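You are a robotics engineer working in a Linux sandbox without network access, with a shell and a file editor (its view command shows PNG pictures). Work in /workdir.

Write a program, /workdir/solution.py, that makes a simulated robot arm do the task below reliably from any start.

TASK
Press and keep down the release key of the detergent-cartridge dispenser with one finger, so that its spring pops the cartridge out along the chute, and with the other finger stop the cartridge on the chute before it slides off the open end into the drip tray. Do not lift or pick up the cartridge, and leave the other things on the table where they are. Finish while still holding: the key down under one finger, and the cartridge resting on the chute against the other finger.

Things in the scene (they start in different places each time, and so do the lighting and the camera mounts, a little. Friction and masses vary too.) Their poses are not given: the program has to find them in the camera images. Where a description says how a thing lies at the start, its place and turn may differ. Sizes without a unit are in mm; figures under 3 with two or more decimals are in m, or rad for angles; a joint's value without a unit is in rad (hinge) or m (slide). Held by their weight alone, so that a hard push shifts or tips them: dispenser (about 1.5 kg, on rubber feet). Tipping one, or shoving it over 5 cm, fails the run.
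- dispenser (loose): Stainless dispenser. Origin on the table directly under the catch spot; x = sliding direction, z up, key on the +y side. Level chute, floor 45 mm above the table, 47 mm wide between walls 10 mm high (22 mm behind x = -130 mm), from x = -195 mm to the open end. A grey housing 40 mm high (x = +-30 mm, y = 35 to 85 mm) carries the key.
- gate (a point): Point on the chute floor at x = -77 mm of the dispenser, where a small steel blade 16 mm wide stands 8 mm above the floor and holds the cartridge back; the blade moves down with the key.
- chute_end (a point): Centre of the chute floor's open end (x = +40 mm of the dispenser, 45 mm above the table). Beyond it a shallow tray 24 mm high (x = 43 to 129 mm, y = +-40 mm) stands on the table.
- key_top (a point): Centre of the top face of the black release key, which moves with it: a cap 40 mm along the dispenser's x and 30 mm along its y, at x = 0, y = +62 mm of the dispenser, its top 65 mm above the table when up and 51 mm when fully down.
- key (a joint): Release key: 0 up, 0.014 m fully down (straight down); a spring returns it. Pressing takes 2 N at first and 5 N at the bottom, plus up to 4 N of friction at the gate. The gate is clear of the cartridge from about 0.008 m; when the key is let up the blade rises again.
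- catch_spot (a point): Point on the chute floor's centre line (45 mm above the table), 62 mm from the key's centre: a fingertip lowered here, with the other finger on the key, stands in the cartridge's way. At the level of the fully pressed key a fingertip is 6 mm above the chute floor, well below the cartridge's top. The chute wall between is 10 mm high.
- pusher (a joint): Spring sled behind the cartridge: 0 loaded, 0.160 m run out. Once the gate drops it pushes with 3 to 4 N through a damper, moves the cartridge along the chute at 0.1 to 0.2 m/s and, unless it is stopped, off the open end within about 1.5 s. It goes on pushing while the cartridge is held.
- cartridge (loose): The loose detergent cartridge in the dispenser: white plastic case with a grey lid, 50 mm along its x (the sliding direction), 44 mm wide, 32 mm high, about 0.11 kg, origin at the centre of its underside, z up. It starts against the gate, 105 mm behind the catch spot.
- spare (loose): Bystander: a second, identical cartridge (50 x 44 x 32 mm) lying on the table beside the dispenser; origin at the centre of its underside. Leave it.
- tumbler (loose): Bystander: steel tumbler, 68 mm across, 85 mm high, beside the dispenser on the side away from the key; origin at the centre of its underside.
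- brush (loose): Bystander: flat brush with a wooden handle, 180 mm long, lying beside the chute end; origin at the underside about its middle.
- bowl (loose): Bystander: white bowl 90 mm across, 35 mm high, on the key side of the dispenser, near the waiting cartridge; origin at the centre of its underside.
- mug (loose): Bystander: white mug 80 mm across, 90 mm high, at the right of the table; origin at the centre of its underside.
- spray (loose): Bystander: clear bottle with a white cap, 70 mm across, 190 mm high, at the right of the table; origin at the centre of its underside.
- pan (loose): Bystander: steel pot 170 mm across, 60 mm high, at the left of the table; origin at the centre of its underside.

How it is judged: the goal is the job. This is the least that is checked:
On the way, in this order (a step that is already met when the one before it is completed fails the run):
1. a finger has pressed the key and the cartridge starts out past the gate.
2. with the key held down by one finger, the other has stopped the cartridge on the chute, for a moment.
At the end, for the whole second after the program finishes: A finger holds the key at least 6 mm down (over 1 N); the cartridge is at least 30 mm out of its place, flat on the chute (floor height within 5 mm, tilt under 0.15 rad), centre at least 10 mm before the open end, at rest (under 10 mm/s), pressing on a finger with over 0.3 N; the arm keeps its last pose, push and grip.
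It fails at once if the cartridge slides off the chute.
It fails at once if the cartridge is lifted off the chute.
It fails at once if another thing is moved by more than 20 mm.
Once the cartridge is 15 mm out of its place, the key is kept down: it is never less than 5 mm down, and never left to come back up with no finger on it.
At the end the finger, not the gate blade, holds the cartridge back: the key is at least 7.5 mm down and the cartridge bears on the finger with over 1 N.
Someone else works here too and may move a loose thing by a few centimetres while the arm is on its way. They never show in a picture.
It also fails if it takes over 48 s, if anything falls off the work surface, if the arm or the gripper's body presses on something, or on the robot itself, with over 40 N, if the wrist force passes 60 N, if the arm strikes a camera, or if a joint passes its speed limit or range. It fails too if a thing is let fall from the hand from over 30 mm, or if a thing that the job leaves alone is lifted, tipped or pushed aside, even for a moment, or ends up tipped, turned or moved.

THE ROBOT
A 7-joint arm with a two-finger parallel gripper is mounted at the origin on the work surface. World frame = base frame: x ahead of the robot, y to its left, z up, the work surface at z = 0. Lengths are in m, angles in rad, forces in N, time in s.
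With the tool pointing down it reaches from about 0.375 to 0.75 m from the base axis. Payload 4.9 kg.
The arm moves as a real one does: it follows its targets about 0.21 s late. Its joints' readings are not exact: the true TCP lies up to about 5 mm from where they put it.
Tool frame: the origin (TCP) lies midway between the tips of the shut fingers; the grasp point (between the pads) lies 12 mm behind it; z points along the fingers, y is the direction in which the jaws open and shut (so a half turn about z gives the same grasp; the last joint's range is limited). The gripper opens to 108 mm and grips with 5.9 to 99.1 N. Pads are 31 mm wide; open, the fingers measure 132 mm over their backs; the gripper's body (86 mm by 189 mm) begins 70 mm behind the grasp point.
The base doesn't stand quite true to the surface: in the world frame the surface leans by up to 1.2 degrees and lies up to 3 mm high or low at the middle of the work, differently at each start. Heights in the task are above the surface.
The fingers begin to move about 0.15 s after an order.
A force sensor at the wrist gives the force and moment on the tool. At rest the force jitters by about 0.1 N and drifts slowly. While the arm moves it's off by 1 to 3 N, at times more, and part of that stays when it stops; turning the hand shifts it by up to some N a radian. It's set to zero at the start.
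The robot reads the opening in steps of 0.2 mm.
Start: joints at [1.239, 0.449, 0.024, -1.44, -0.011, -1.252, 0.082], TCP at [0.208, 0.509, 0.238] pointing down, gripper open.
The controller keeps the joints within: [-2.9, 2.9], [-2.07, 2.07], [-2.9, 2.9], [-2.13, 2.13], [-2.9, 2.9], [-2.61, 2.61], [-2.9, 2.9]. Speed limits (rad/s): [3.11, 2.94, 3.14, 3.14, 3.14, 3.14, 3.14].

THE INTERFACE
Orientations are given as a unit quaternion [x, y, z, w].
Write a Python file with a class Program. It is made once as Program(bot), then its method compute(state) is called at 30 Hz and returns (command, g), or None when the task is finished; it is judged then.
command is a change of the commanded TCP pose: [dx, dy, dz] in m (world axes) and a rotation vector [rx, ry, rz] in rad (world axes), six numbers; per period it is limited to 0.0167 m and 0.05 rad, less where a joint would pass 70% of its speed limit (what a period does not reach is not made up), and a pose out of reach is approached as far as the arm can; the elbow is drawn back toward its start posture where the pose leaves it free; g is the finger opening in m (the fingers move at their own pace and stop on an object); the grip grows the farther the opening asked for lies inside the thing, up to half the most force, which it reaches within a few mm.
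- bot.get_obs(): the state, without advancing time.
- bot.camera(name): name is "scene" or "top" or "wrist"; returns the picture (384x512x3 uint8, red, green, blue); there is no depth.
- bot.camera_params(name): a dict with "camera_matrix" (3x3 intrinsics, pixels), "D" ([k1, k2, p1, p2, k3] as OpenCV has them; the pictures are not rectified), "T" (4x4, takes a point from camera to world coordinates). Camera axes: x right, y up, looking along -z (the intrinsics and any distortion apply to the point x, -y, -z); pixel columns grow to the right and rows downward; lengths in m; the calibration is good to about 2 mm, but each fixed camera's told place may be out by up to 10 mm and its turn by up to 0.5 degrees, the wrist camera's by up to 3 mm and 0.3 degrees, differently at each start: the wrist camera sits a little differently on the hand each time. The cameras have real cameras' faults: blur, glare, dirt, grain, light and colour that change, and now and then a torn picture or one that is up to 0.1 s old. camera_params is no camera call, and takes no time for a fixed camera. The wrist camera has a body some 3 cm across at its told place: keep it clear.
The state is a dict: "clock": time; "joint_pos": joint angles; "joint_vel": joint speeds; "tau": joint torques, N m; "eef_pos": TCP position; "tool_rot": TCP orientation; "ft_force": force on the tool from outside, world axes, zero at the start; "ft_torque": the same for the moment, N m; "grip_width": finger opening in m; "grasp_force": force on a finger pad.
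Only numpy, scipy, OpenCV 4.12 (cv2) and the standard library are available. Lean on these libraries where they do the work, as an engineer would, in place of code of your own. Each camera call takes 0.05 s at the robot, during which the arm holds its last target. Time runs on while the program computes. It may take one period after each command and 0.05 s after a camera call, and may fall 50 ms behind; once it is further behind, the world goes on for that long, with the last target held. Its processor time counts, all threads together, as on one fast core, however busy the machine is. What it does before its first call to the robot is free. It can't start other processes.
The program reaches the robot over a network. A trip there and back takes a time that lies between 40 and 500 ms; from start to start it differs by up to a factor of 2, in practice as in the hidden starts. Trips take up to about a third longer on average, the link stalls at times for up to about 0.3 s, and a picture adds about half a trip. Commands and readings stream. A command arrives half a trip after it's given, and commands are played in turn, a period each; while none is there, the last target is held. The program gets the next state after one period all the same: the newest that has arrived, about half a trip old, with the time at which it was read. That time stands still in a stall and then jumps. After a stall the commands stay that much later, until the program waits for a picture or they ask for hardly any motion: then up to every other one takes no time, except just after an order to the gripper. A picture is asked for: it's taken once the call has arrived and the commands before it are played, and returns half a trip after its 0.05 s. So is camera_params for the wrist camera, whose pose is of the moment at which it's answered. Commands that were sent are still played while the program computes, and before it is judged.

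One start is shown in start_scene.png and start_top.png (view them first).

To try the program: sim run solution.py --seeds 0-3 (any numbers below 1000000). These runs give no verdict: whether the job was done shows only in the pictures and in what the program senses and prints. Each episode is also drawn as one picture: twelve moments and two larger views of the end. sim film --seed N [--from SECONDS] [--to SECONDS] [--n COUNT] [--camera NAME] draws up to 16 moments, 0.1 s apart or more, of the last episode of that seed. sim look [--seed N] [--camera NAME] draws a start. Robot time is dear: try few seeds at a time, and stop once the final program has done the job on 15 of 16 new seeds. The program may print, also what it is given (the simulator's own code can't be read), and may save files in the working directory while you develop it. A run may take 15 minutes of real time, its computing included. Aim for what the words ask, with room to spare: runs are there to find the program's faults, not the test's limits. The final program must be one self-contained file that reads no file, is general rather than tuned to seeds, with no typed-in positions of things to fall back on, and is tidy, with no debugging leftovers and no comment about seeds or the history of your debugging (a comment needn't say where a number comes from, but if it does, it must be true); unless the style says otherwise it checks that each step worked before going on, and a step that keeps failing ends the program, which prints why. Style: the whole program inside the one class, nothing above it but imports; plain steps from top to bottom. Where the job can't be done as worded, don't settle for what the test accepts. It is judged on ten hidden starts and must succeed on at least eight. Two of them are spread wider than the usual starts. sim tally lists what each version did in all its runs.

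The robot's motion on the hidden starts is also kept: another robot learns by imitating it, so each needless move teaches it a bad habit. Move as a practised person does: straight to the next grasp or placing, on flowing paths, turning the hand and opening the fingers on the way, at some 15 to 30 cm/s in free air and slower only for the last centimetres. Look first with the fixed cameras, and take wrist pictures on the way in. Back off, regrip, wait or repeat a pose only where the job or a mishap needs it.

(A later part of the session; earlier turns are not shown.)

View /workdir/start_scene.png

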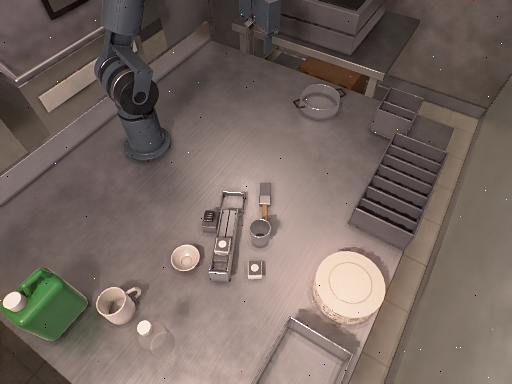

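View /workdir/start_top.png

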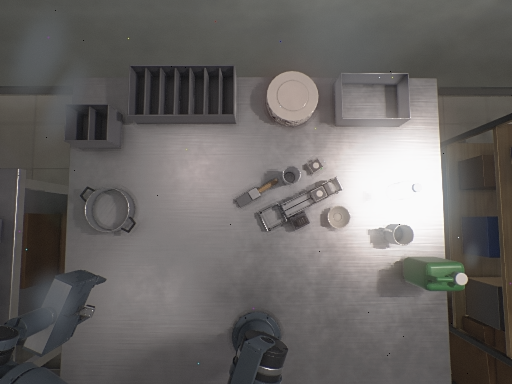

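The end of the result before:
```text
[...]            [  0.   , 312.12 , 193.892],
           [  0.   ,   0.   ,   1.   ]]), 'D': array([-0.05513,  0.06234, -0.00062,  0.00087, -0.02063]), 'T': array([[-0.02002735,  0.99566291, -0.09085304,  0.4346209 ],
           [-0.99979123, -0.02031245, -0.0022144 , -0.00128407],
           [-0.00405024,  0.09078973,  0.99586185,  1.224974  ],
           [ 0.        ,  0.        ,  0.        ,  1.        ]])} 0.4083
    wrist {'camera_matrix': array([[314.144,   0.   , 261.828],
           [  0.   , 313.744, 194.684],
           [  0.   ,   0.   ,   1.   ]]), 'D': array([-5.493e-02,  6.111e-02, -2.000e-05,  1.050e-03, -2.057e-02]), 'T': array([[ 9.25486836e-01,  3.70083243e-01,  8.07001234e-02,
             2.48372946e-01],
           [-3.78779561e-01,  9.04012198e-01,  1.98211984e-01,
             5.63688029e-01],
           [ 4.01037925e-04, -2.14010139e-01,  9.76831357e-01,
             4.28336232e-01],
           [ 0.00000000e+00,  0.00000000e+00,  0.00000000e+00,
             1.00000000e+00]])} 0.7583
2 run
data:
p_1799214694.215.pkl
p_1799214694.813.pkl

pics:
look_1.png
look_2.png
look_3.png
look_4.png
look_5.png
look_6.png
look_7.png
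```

```bash
cd /workdir; cat > util.py <<'E'
import numpy as np, cv2, pickle, glob
def project(P,cam):
    T=cam['T']; Q=(np.asarray(P,float).reshape(-1,3)-T[:3,3])@T[:3,:3]*[1,-1,-1]
    x=Q[:,0]/Q[:,2]; y=Q[:,1]/Q[:,2]; k1,k2,p1,p2,k3=cam['D']; r=x*x+y*y
    f=1+r*(k1+r*(k2+r*k3)); K=cam['camera_matrix']
    return np.stack([K[0,0]*(x*f+2*p1*x*y+p2*(r+2*x*x))+K[0,2],K[1,1]*(y*f+p1*(r+2*y*y)+2*p2*x*y)+K[1,2]],1)
def rect(img,cam,c,yaw,z,xr,yr,res):
    xs=np.arange(xr[0],xr[1],res); ys=np.arange(yr[1],yr[0],-res)
    X,Y=np.meshgrid(xs,ys); cs,sn=np.cos(yaw),np.sin(yaw)
    P=np.stack([c[0]+cs*X-sn*Y,c[1]+sn*X+cs*Y,X*0+z],-1)
    uv=project(P,cam).reshape(*X.shape,2).astype(np.float32)
    return cv2.remap(img,uv,None,cv2.INTER_CUBIC)
E
python3 -c "
from util import *
o=[]
for f in sorted(glob.glob('data/p_*')):
    d=pickle.load(open(f,'rb'))
    o.append(np.hstack([rect(*d[n],(0,0),0,.05,(.3,.8),(-.3,.4),.00125) for n in ('top','scene')]))
cv2.imwrite('z.png',np.hstack(o)[...,::-1])
"
```

View /workdir/z.png

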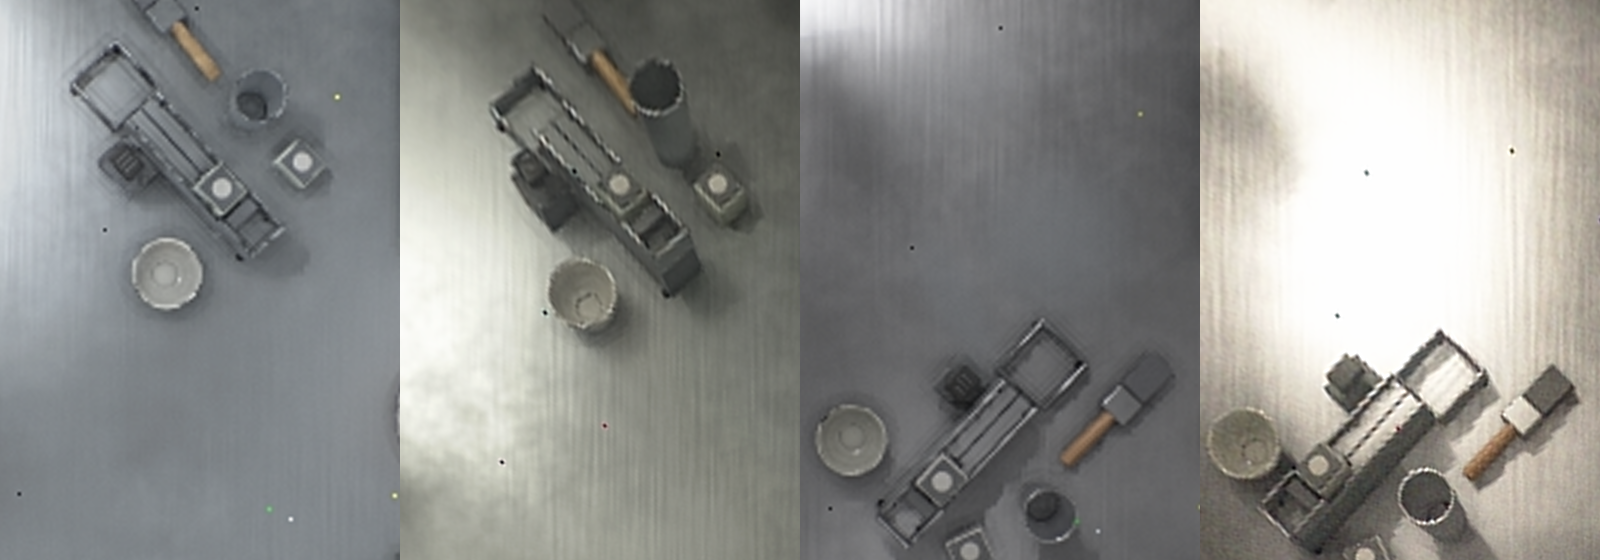

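```bash
cd /workdir; cat > probe2.py <<'E'
import numpy as np, pickle, time, os
from scipy.spatial.transform import Rotation as R
class Program:
    def __init__(s,bot):
        s.bot=bot; s.g=s.run(); s.log=[]; s.pics=[]
    def compute(s,st):
        s.st=st; s.log.append(st)
        return next(s.g,None)
    def move(s,p,yaw,T):
        n=int(T*30); u=np.linspace(0,1,n+1); u=u*u*(3-2*u)
        dp=np.array(p)-s.p; dy=yaw-s.yaw
        for d in np.diff(u): yield np.r_[dp*d,0,0,dy*d],.052
        s.p=np.array(p); s.yaw=yaw
    def wait(s,n):
        for i in range(n): yield np.zeros(6),.052
    def snap(s):
        s.pics.append((s.bot.camera('wrist'),s.bot.camera_params('wrist'),s.bot.get_obs()))
    def run(s):
        s.p=s.st['eef_pos'].copy(); m=R.from_quat(s.st['tool_rot']).as_matrix(); s.yaw=np.arctan2(m[1,0],m[0,0])
        a=np.radians(49); ex=np.array([np.cos(a),np.sin(a),0]); ey=np.array([-np.sin(a),np.cos(a),0]); c=np.array([.547,-.1197,0])+.031*ey
        for off,z,T in [(-.13,.17,3),(0,.18,.8),(0,.13,.5),(0,.09,.5)]:
            yield from s.move(c+off*ex+[0,0,z],a,T)
            yield from s.wait(14)
            s.snap()
        pickle.dump((s.pics,s.log),open('/workdir/data/w0.pkl','wb'))
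E
sim run probe2.py --seeds 0; python3 -c "
from util import *
p,l=pickle.load(open('data/w0.pkl','rb'))
i=[x[0] for x in p]
cv2.imwrite('z.png',cv2.resize(np.vstack([np.hstack(i[:2]),np.hstack(i[2:])]),None,fx=1.6,fy=1.6,interpolation=cv2.INTER_CUBIC)[...,::-1])
for x in p: print(x[2]['eef_pos'],x[2]['ft_force'],x[2]['joint_pos'],x[2]['grip_width'])
"
```

View /workdir/z.png

```text
seed 0: ran (10.18 s)
  peaks (forces smoothed over 0.04 s; joint_speed as a share of its limit): {'wrist_N': 1.09, 'joint_speed': 0.31}
seed 0 drawn, picture: /workdir/pics/film_3_0.png
1 run
[ 0.43835745 -0.19742236  0.1701065 ] [-0.22246971  0.04865506 -0.27135099] [-0.14324274  0.45237005 -0.27508615 -1.68989974  0.13983787 -1.01867405
 -1.3207976 ] 0.051993
[ 0.52366299 -0.09953435  0.18011558] [ 0.34182598 -0.08817426 -0.0072409 ] [-0.01810001  0.50365736 -0.14206856 -1.54764478  0.0767783  -1.09581985
 -1.03278183] 0.051993
[ 0.52366161 -0.09938328  0.13002042] [ 0.0541382   0.2883722  -0.27121736] [-0.0441391   0.55025774 -0.10224122 -1.62078791  0.06447173 -0.9739174
 -1.02278686] 0.051993
[ 0.52354441 -0.09936889  0.08973116] [ 0.16581114  0.13771226 -0.05043721] [-0.06220209  0.59723411 -0.07532312 -1.66777519  0.05482089 -0.87926231
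 -1.01468656] 0.051993
```

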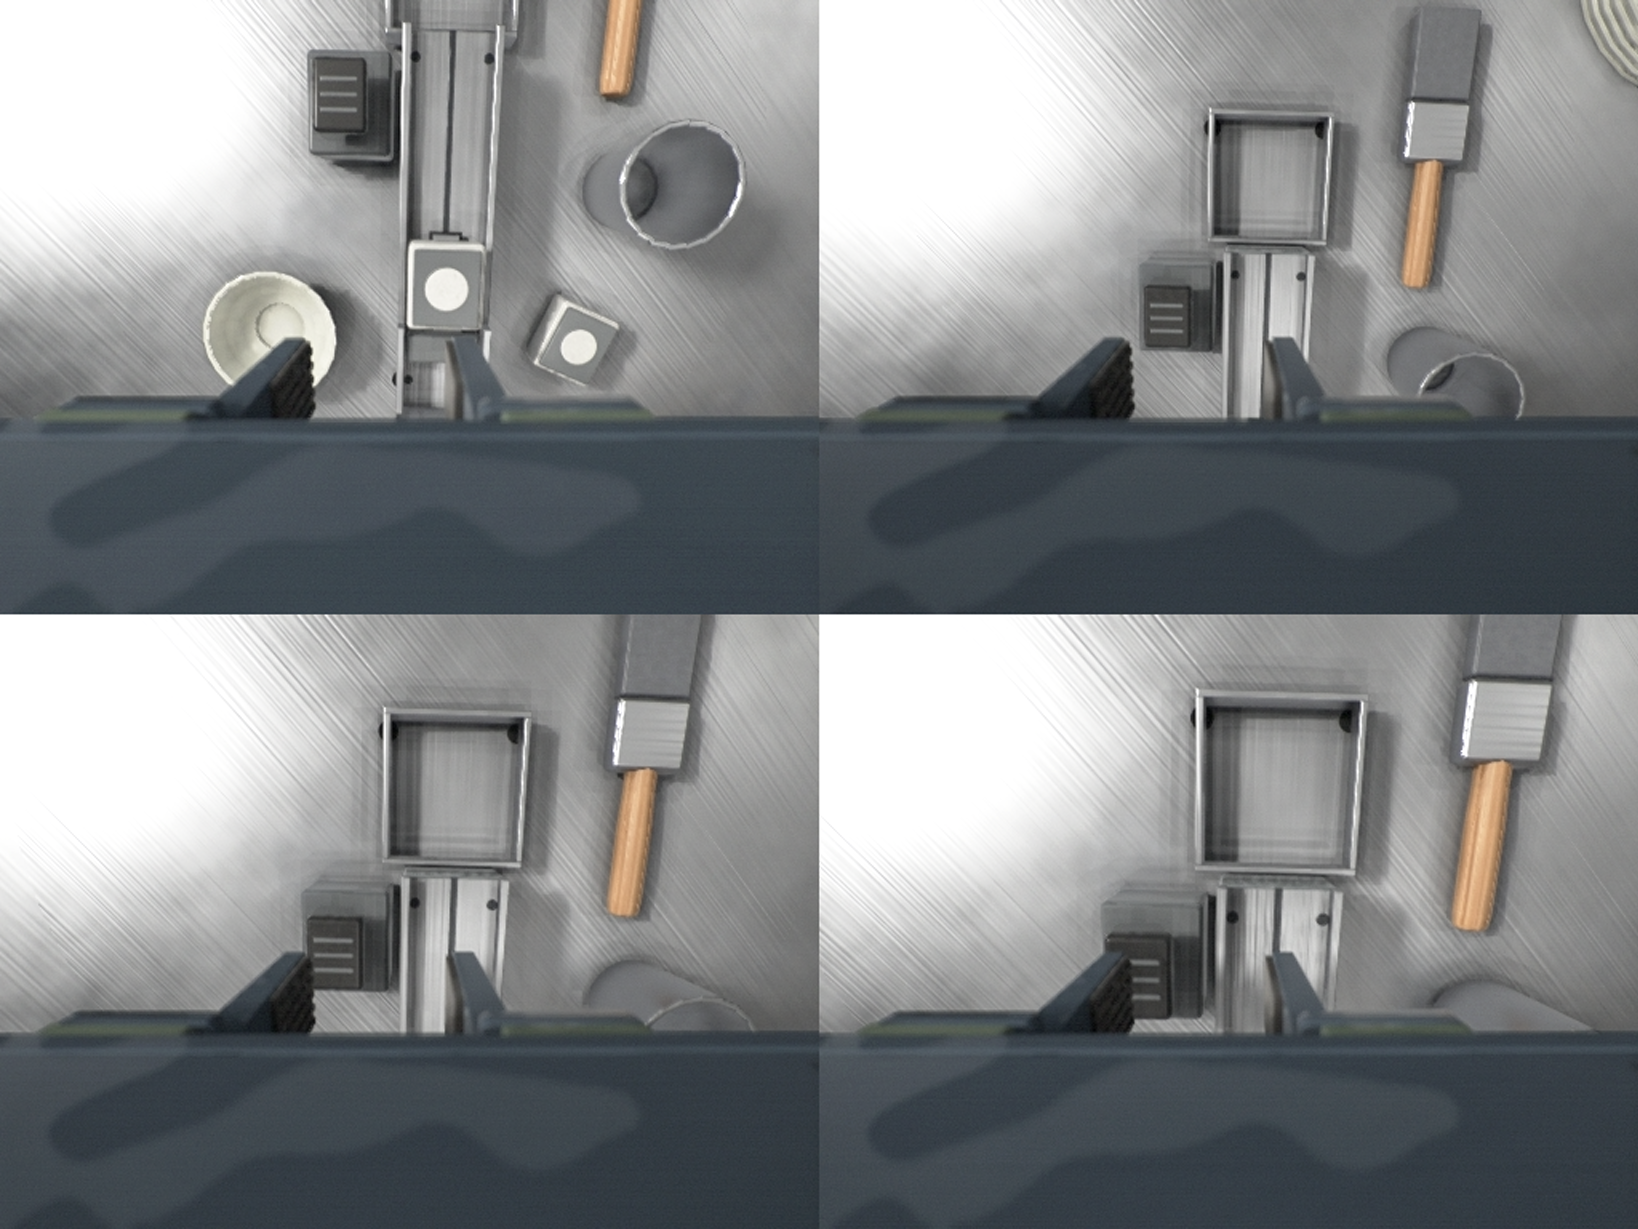

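```bash
cd /workdir; cat > meas.py <<'E'
from util import *
from scipy.optimize import least_squares
p,l=pickle.load(open('data/w0.pkl','rb'))
def tri(obs):
    r=least_squares(lambda P:np.concatenate([project(P,p[i][1])[0]-((np.array(uv)-[819.2*(i%2),614.4*(i//2)]+.5)/1.6-.5) for i,uv in obs]),[.55,-.1,.05]); return r.x,np.round(r.fun,1)
L=tri([(0,(415,56)),(1,(1235,274)),(2,(414,903)),(3,(1232,917))]);Rr=tri([(0,(489,59)),(1,(1301,277)),(2,(492,905)),(3,(1323,919))])
K=tri([(0,(338,93)),(1,(1167,317)),(2,(333,955))])
print(L,Rr,K)
ey=(L[0]-Rr[0]);ey/=np.linalg.norm(ey);yaw=np.arctan2(-ey[0],ey[1]);print(np.degrees(yaw))
c=K[0]-.062*ey;print(c); z0=K[0][2]-.065
o=[]
for i,z in [(0,.045),(0,.055),(0,.065),(0,.077),(2,.024),(2,.045),(2,.055),(2,.065)]:
    xr=(-.2,.05) if i==0 else (-.05,.2)
    a=rect(p[i][0],p[i][1],c,yaw,z+z0,xr,(-.05,.1),1/3200)
    for x in np.arange(xr[0],xr[1],.01): u=int(round((x-xr[0])*3200)); a[::8,u]=(255,0,0) if round(x*100)%5==0 else (0,200,255)
    for y in np.arange(-.04,.1,.01): v=int(round((.1-y)*3200)); a[v,::8]=(255,0,0) if round(y*100)%5==0 else (0,200,255)
    cv2.putText(a,str(z),(5,25),0,1,(255,0,0),2); o.append(a[:480,:800])
cv2.imwrite('z.png',np.vstack([np.hstack(o[:2]),np.hstack(o[2:4])])[...,::-1])
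cv2.imwrite('m.png',np.vstack([np.hstack(o[4:6]),np.hstack(o[6:])])[...,::-1])
E
python3 meas.py
```

View /workdir/z.png

View /workdir/m.png

```text
(array([ 0.5469712 , -0.09415343,  0.04653209]), array([-0.3, -0.1, -0.6,  0.6,  0.1, -0.3,  0.6, -0.2])) (array([ 0.57860575, -0.12356557,  0.04547684]), array([-0.2,  0.1, -0.5, -0. ,  0.1, -0.2,  0.4,  0.1])) (array([ 0.49940584, -0.08471889,  0.06614875]), array([-0. , -0.1, -0.5,  0.7,  0.5, -0.5]))
47.084934852620464
[ 0.54479885 -0.12692293  0.06463456]
```

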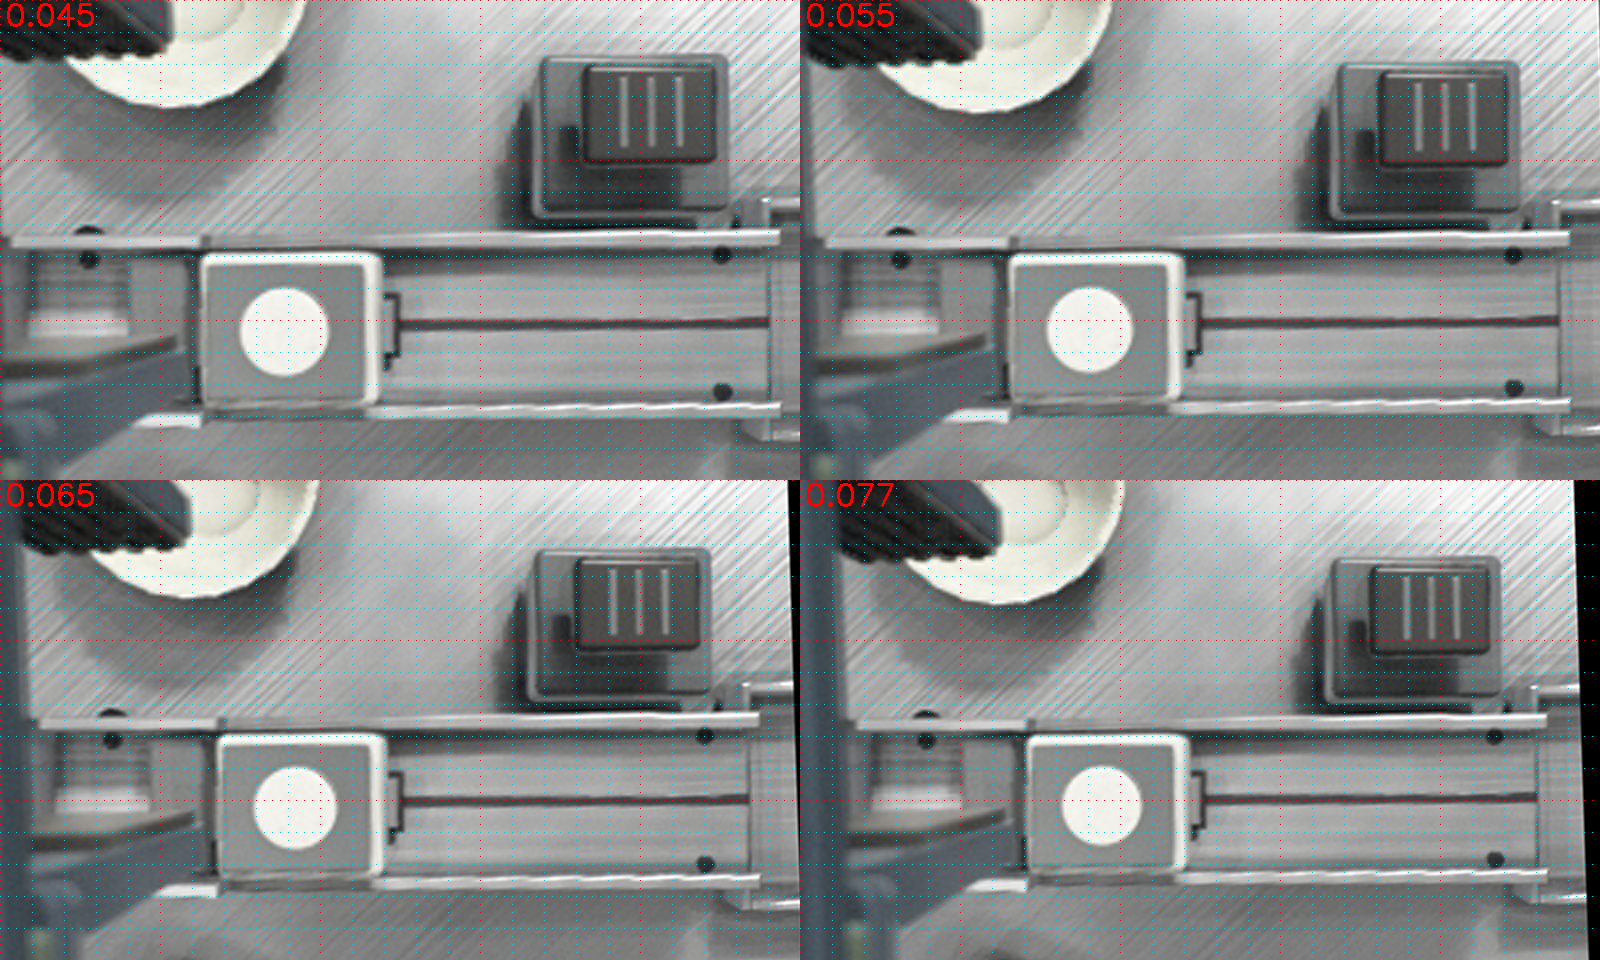

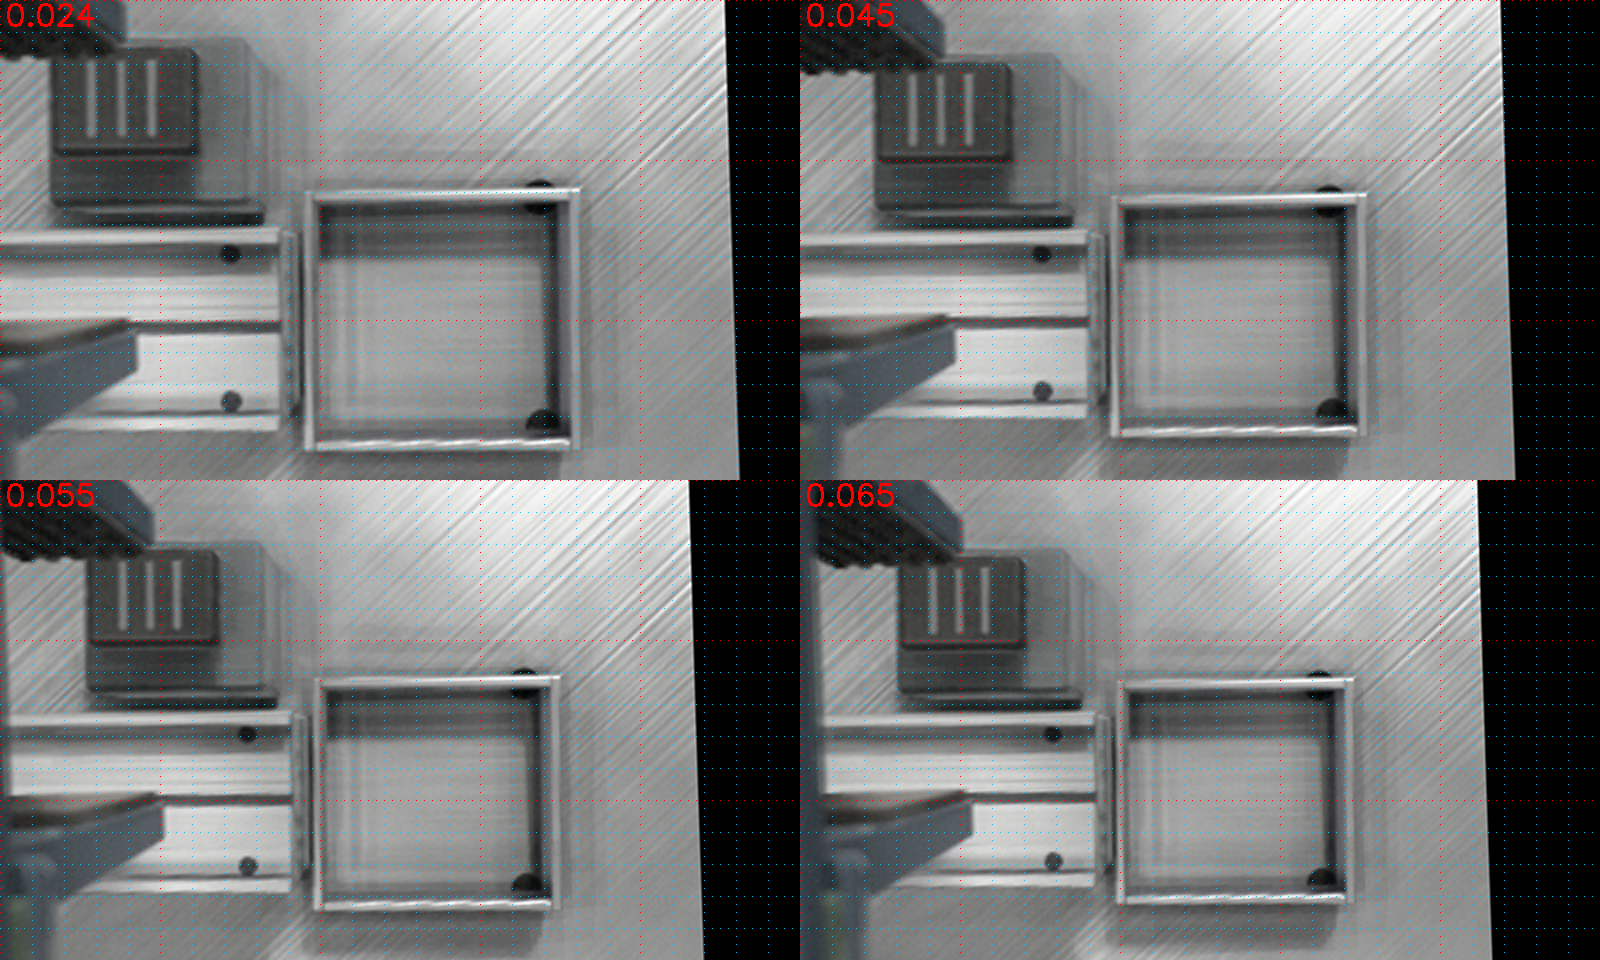

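```bash
cd /workdir; python3 - <<'E'
s=open('probe2.py').read()
i=s.index('        a=np.radians(49)')
s=s[:i].replace('.052','.054')+'''        a=np.radians(47.6); ey=np.array([-np.sin(a),np.cos(a),0]); c=np.array([.5448,-.1269,0])+.031*ey
        yield from s.move(c+[0,0,.12],a,2.6)
        yield from s.move(c+[0,0,.078],a,.6)
        yield from s.wait(15)
        f0=s.st['ft_force'].copy(); z=.078; zs=[]
        while s.st['ft_force'][2]-f0[2]<11 and z>.04:
            z-=.0004; zs.append((len(s.log),z)); yield np.r_[0,0,-.0004,0,0,0],.054
        yield from s.wait(50)
        s.snap()
        fx={n:(s.bot.camera(n),s.bot.camera_params(n)) for n in ('top','scene')}
        pickle.dump((s.pics,s.log,zs,fx),open('/workdir/data/press0.pkl','wb'))
'''
open('probe3.py','w').write(s)
E
sim run probe3.py --seeds 0; python3 -c "
from util import *
np.set_printoptions(precision=2,suppress=True)
p,l,zs,fx=pickle.load(open('data/press0.pkl','rb'))
zs=dict(zs);a=np.radians(47.6);M=np.array([[np.cos(a),np.sin(a),0],[-np.sin(a),np.cos(a),0],[0,0,1]])
for i in list(range(70,110,3))+list(range(110,len(l),2)):
    s=l[i];print(i,round(s['clock'],2),round(zs.get(i,0)*1e3,1),M@(s['eef_pos']-[.5448,-.1269,0])*1e3,M@s['ft_force'],M@s['ft_torque'],round(s['grip_width']*1e3,1),round(s['grasp_force'],1))
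cv2.imwrite('z.png',np.hstack([p[0][0],cv2.resize(fx['top'][0][100:292,150:406],None,fx=2,fy=2),cv2.resize(fx['scene'][0][100:292,100:356],None,fx=2,fy=2)])[...,::-1])
"
```

View /workdir/z.png

```text
seed 0: stopped at 6.41 s: the force at the wrist passed 60 N (6.41 s)
  peaks (forces smoothed over 0.04 s; joint_speed as a share of its limit): {'wrist_N': 60.47, 'joint_speed': 0.28}
seed 0 drawn, picture: /workdir/pics/film_4_0.png
1 run
Traceback (most recent call last):
  File "<string>", line 4, in <module>
    p,l,zs,fx=pickle.load(open('data/press0.pkl','rb'))
                          ~~~~^^^^^^^^^^^^^^^^^^^^^^^^
FileNotFoundError: [Errno 2] No such file or directory: 'data/press0.pkl'
```

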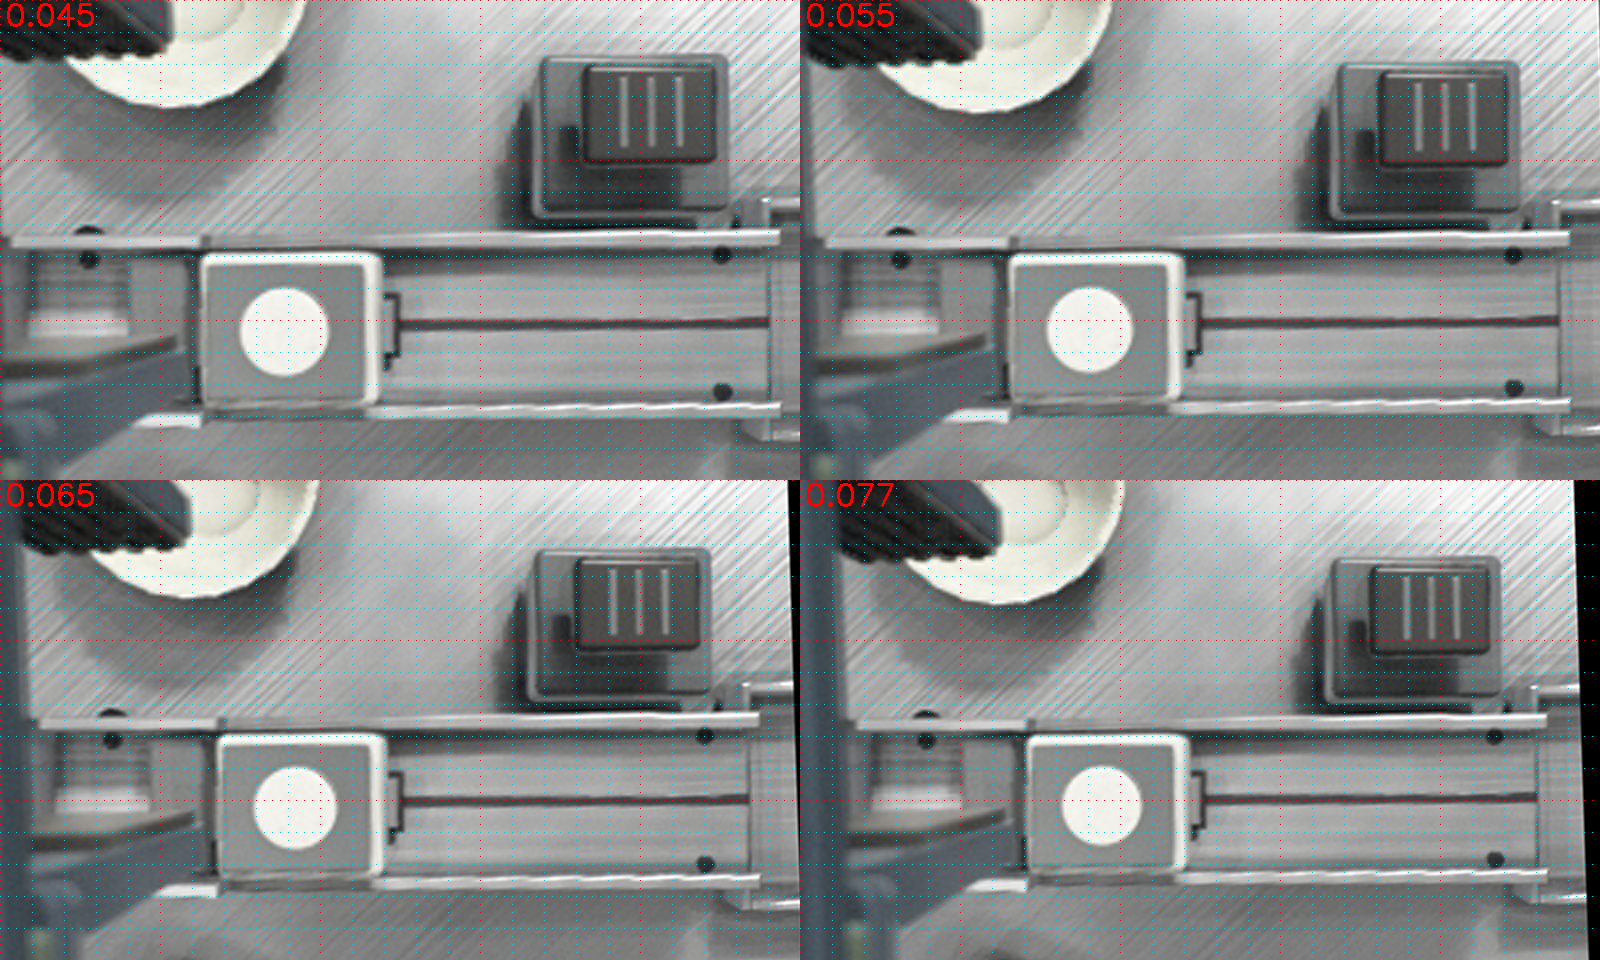

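```bash
cd /workdir; python3 - <<'E'
s=open('probe3.py').read()
s=s.replace("while s.st['ft_force'][2]-f0[2]<11 and z>.04:","while z>.0546:").replace("yield from s.wait(50)","""yield from s.wait(40)
        pickle.dump((s.pics,s.log,zs,0),open('/workdir/data/press0.pkl','wb'))
        while s.st['ft_force'][2]-f0[2]<9 and z>.046:
            z-=.00007; zs.append((len(s.log),z)); yield np.r_[0,0,-.00007,0,0,0],.054
        yield from s.wait(20)""")
open('probe3.py','w').write(s)
E
sim run probe3.py --seeds 0; python3 -c "
from util import *
np.set_printoptions(precision=2,suppress=True)
p,l,zs,fx=pickle.load(open('data/press0.pkl','rb'))
zs=dict(zs);a=np.radians(47.6);M=np.array([[np.cos(a),np.sin(a),0],[-np.sin(a),np.cos(a),0],[0,0,1]])
for i in list(range(70,110,3))+list(range(110,200,2))+list(range(200,len(l),4)):
    s=l[i];print(i,round(s['clock'],2),round(zs.get(i,0)*1e3,1),M@(s['eef_pos']-[.5448,-.1269,0])*1e3,M@s['ft_force'],M@s['ft_torque'],round(s['grip_width']*1e3,1),round(s['grasp_force'],1))
cv2.imwrite('z.png',np.hstack([p[0][0],cv2.resize(fx['top'][0][100:292,150:406],None,fx=2,fy=2),cv2.resize(fx['scene'][0][100:292,100:356],None,fx=2,fy=2)])[...,::-1])
"
```

View /workdir/z.png

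```text
seed 0: ran (10.2 s)
  peaks (forces smoothed over 0.04 s; joint_speed as a share of its limit): {'wrist_N': 16.5, 'joint_speed': 0.28}
seed 0 drawn, picture: /workdir/pics/film_5_0.png
1 run
70 2.24 0.0 [ 40.77 137.97 141.04] [-0.25 -1.21  0.21] [-0.06  0.01  0.  ] 54.1 0.0
73 2.33 0.0 [ 31.21 113.33 136.47] [ 1.43  0.31 -0.03] [-0.07  0.02 -0.01] 54.1 0.0
76 2.43 0.0 [ 21.82  89.64 132.01] [ 0.28 -0.59 -1.01] [-0.07  0.03  0.  ] 54.1 0.0
79 2.54 0.0 [ 13.51  68.31 127.85] [-1.15  0.43 -0.05] [-0.07  0.01 -0.  ] 54.1 0.0
82 2.64 0.0 [  7.24  52.68 124.82] [-0.09 -0.68 -0.42] [-0.08  0.03  0.  ] 54.1 0.0
85 2.73 0.0 [  3.08  42.35 122.79] [ 0.29 -0.7  -1.11] [-0.09  0.05  0.  ] 54.1 0.0
88 2.84 0.0 [  0.99  35.55 121.09] [-0.13 -0.88 -0.02] [-0.08  0.02  0.01] 54.1 0.0
91 2.93 0.0 [  0.58  33.43 118.94] [0.16 0.14 0.04] [ 0.    0.03 -0.  ] 54.1 0.0
94 3.04 0.0 [  1.23  31.46 113.53] [ 0.29 -0.08  1.08] [-0.04 -0.02 -0.01] 54.1 0.0
97 3.13 0.0 [  0.97  31.34 105.72] [-0.13  0.07 -0.04] [-0.03  0.02  0.  ] 54.1 0.0
100 3.23 0.0 [ 0.56 31.38 96.01] [-0.06 -0.63 -0.66] [-0.02  0.01  0.  ] 54.1 0.0
103 3.33 0.0 [ 0.19 31.43 87.32] [ 0.02 -0.38 -0.83] [-0.02  0.01  0.  ] 54.1 0.0
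106 3.43 0.0 [-0.06 31.45 81.75] [-0.06  0.14 -0.3 ] [-0.02  0.01  0.  ] 54.1 0.0
109 3.53 0.0 [-0.03 31.18 79.56] [ 0.47  0.15 -0.53] [-0.01  0.01 -0.  ] 54.1 0.0
110 3.57 0.0 [ 0.02 31.07 79.26] [-0.12 -0.08  0.12] [-0.01  0.01 -0.  ] 54.1 0.0
112 3.63 77.6 [ 0.05 30.98 78.72] [-0.28  0.14 -0.74] [-0.02  0.01  0.  ] 54.1 0.0
114 3.7 76.8 [ 0.02 31.02 78.23] [ 0.01  0.07 -0.14] [-0.03  0.01 -0.  ] 54.1 0.0
116 3.77 76.0 [-0.04 31.09 77.85] [ 0.02  0.   -0.29] [-0.02  0.02 -0.  ] 54.1 0.0
118 3.84 75.2 [-0.04 31.1  77.74] [-0.18 -0.03 -0.32] [-0.02  0.01  0.  ] 54.1 0.0
120 3.9 74.4 [-0.01 31.04 77.78] [-0.17 -0.28 -0.36] [-0.03  0.01 -0.  ] 54.1 0.0
122 3.98 73.6 [ 0.05 30.95 77.65] [-0.01 -0.16 -0.01] [-0.03  0.02  0.  ] 54.1 0.0
124 4.03 72.8 [ 0.06 30.93 77.31] [0.02 0.42 0.18] [-0.02  0.01  0.  ] 54.1 0.0
126 4.1 72.0 [ 0.09 30.92 76.81] [-0.08 -0.05 -0.09] [-0.02  0.01 -0.  ] 54.1 0.0
128 4.17 71.2 [ 0.13 30.86 76.24] [0.07 0.05 0.03] [-0.02  0.    0.  ] 54.1 0.0
130 4.23 70.4 [ 0.19 30.79 75.81] [ 0.1  -0.33  0.03] [-0.03  0.01 -0.01] 54.1 0.0
132 4.3 69.6 [ 0.22 30.74 75.17] [ 0.2  -0.23  0.08] [-0.03  0.01 -0.01] 54.1 0.0
134 4.37 68.8 [ 0.2  30.76 74.3 ] [-0.06  0.22 -0.46] [-0.03  0.02 -0.  ] 54.1 0.0
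136 4.43 68.0 [ 0.15 30.83 73.33] [ 0.08  0.32 -0.17] [-0.02  0.01 -0.01] 54.1 0.0
138 4.5 67.2 [ 0.1  30.9  72.36] [ 0.18 -0.24  0.01] [-0.03  0.01 -0.  ] 54.1 0.0
140 4.58 66.4 [ 0.07 30.93 71.34] [ 0.11  0.01 -0.21] [-0.03  0.01  0.  ] 54.1 0.0
142 4.64 65.6 [ 0.05 30.94 70.49] [ 0.06 -0.3  -0.01] [-0.02  0.03  0.  ] 54.1 0.0
144 4.71 64.8 [ 0.05 30.95 69.66] [-0.16 -0.04  0.24] [-0.02  0.01 -0.  ] 54.1 0.0
146 4.77 64.0 [ 0.04 30.96 68.95] [-0.45 -0.05 -0.16] [-0.02  0.02 -0.  ] 54.1 0.0
148 4.84 63.2 [ 0.05 30.95 68.13] [0.1  0.52 2.86] [ 0.18 -0.01  0.01] 54.1 1.4
150 4.91 62.4 [ 0.06 30.95 67.4 ] [0.17 0.19 2.58] [ 0.21 -0.01  0.01] 54.1 1.4
152 4.97 61.6 [ 0.07 30.96 66.7 ] [0.09 0.54 3.05] [ 0.22 -0.01  0.01] 54.1 1.5
154 5.03 60.8 [ 0.08 30.96 65.87] [-0.01  0.48  2.89] [ 0.22 -0.03  0.01] 54.1 1.5
156 5.1 60.0 [ 0.09 30.97 65.04] [-0.13  0.81  2.99] [ 0.24 -0.04  0.01] 54.1 1.6
158 5.17 59.2 [ 0.1  30.97 64.21] [-0.77  0.43  3.27] [ 0.26 -0.05  0.  ] 54.1 1.7
160 5.24 58.4 [ 0.11 30.98 63.29] [-0.01  0.56  3.81] [ 0.28 -0.08  0.  ] 54.1 1.8
162 5.3 57.6 [ 0.12 30.98 62.58] [0.54 0.59 3.5 ] [ 0.29 -0.1  -0.  ] 54.1 1.9
164 5.37 56.8 [ 0.12 30.98 61.78] [0.56 0.75 4.07] [ 0.33 -0.12 -0.  ] 54.1 2.0
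166 5.44 56.0 [ 0.13 30.99 60.87] [0.22 1.11 4.44] [ 0.34 -0.12 -0.  ] 54.1 2.1
168 5.5 55.2 [ 0.12 30.96 60.15] [0.16 0.86 3.05] [ 0.29 -0.15 -0.01] 54.1 1.7
170 5.57 54.4 [ 0.13 30.97 59.32] [0.27 0.67 3.62] [ 0.28 -0.16 -0.02] 54.1 1.8
172 5.63 0.0 [ 0.14 30.98 58.51] [0.6  1.18 3.75] [ 0.31 -0.19 -0.02] 54.1 1.8
174 5.7 0.0 [ 0.15 30.98 57.72] [0.66 0.98 3.8 ] [ 0.31 -0.21 -0.02] 54.1 1.9
176 5.78 0.0 [ 0.16 30.98 56.84] [0.89 0.78 4.37] [ 0.36 -0.24 -0.03] 54.1 2.0
178 5.84 0.0 [ 0.23 30.96 56.12] [1.41 1.12 6.93] [ 0.4  -0.29  0.17] 54.1 3.6
180 5.91 0.0 [ 0.25 30.96 55.56] [1.24 1.63 6.96] [ 0.44 -0.24  0.15] 54.1 3.4
182 5.97 0.0 [ 0.25 30.96 55.19] [1.11 1.37 7.41] [ 0.44 -0.25  0.15] 54.1 3.5
184 6.03 0.0 [ 0.25 30.96 54.94] [1.33 1.67 7.07] [ 0.45 -0.24  0.14] 54.1 3.5
186 6.11 0.0 [ 0.25 30.96 54.75] [1.23 1.73 7.28] [ 0.45 -0.25  0.15] 54.1 3.5
188 6.17 0.0 [ 0.26 30.97 54.62] [1.21 1.99 7.35] [ 0.44 -0.27  0.15] 54.1 3.5
190 6.23 0.0 [ 0.26 30.98 54.51] [1.32 1.93 9.72] [ 0.57 -0.3   0.15] 54.1 4.8
192 6.3 0.0 [ 0.26 30.98 54.43] [ 1.1   2.71 12.63] [ 0.85 -0.27  0.16] 54.1 6.3
194 6.38 0.0 [ 0.26 30.98 54.36] [ 1.39  3.29 15.6 ] [ 1.14 -0.27  0.15] 54.1 8.0
196 6.44 0.0 [ 0.26 30.98 54.35] [ 1.19  3.55 15.89] [ 1.15 -0.27  0.16] 54.1 8.0
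198 6.51 0.0 [ 0.26 30.99 54.36] [ 1.11  2.89 15.19] [ 1.02 -0.32  0.15] 54.1 7.7
200 6.58 0.0 [ 0.26 30.99 54.36] [ 1.38  2.69 14.96] [ 0.97 -0.33  0.16] 54.1 7.7
204 6.7 0.0 [ 0.26 30.99 54.36] [ 1.56  2.53 14.91] [ 0.93 -0.37  0.15] 54.1 7.6
208 6.84 0.0 [ 0.26 30.99 54.36] [ 1.57  2.69 14.83] [ 0.92 -0.36  0.15] 54.1 7.6
212 6.97 0.0 [ 0.27 31.   54.36] [ 1.65  2.57 14.88] [ 0.93 -0.36  0.14] 54.1 7.6
216 7.1 0.0 [ 0.27 31.   54.36] [ 1.73  2.67 14.88] [ 0.92 -0.37  0.14] 54.1 7.6
220 7.23 0.0 [ 0.27 31.   54.36] [ 1.65  2.49 14.95] [ 0.94 -0.37  0.15] 54.1 7.6
224 7.38 0.0 [ 0.27 31.   54.36] [ 1.92  2.24 14.79] [ 0.92 -0.37  0.15] 54.1 7.6
228 7.5 0.0 [ 0.28 31.   54.36] [ 1.45  2.31 14.92] [ 0.93 -0.37  0.14] 54.1 7.6
```

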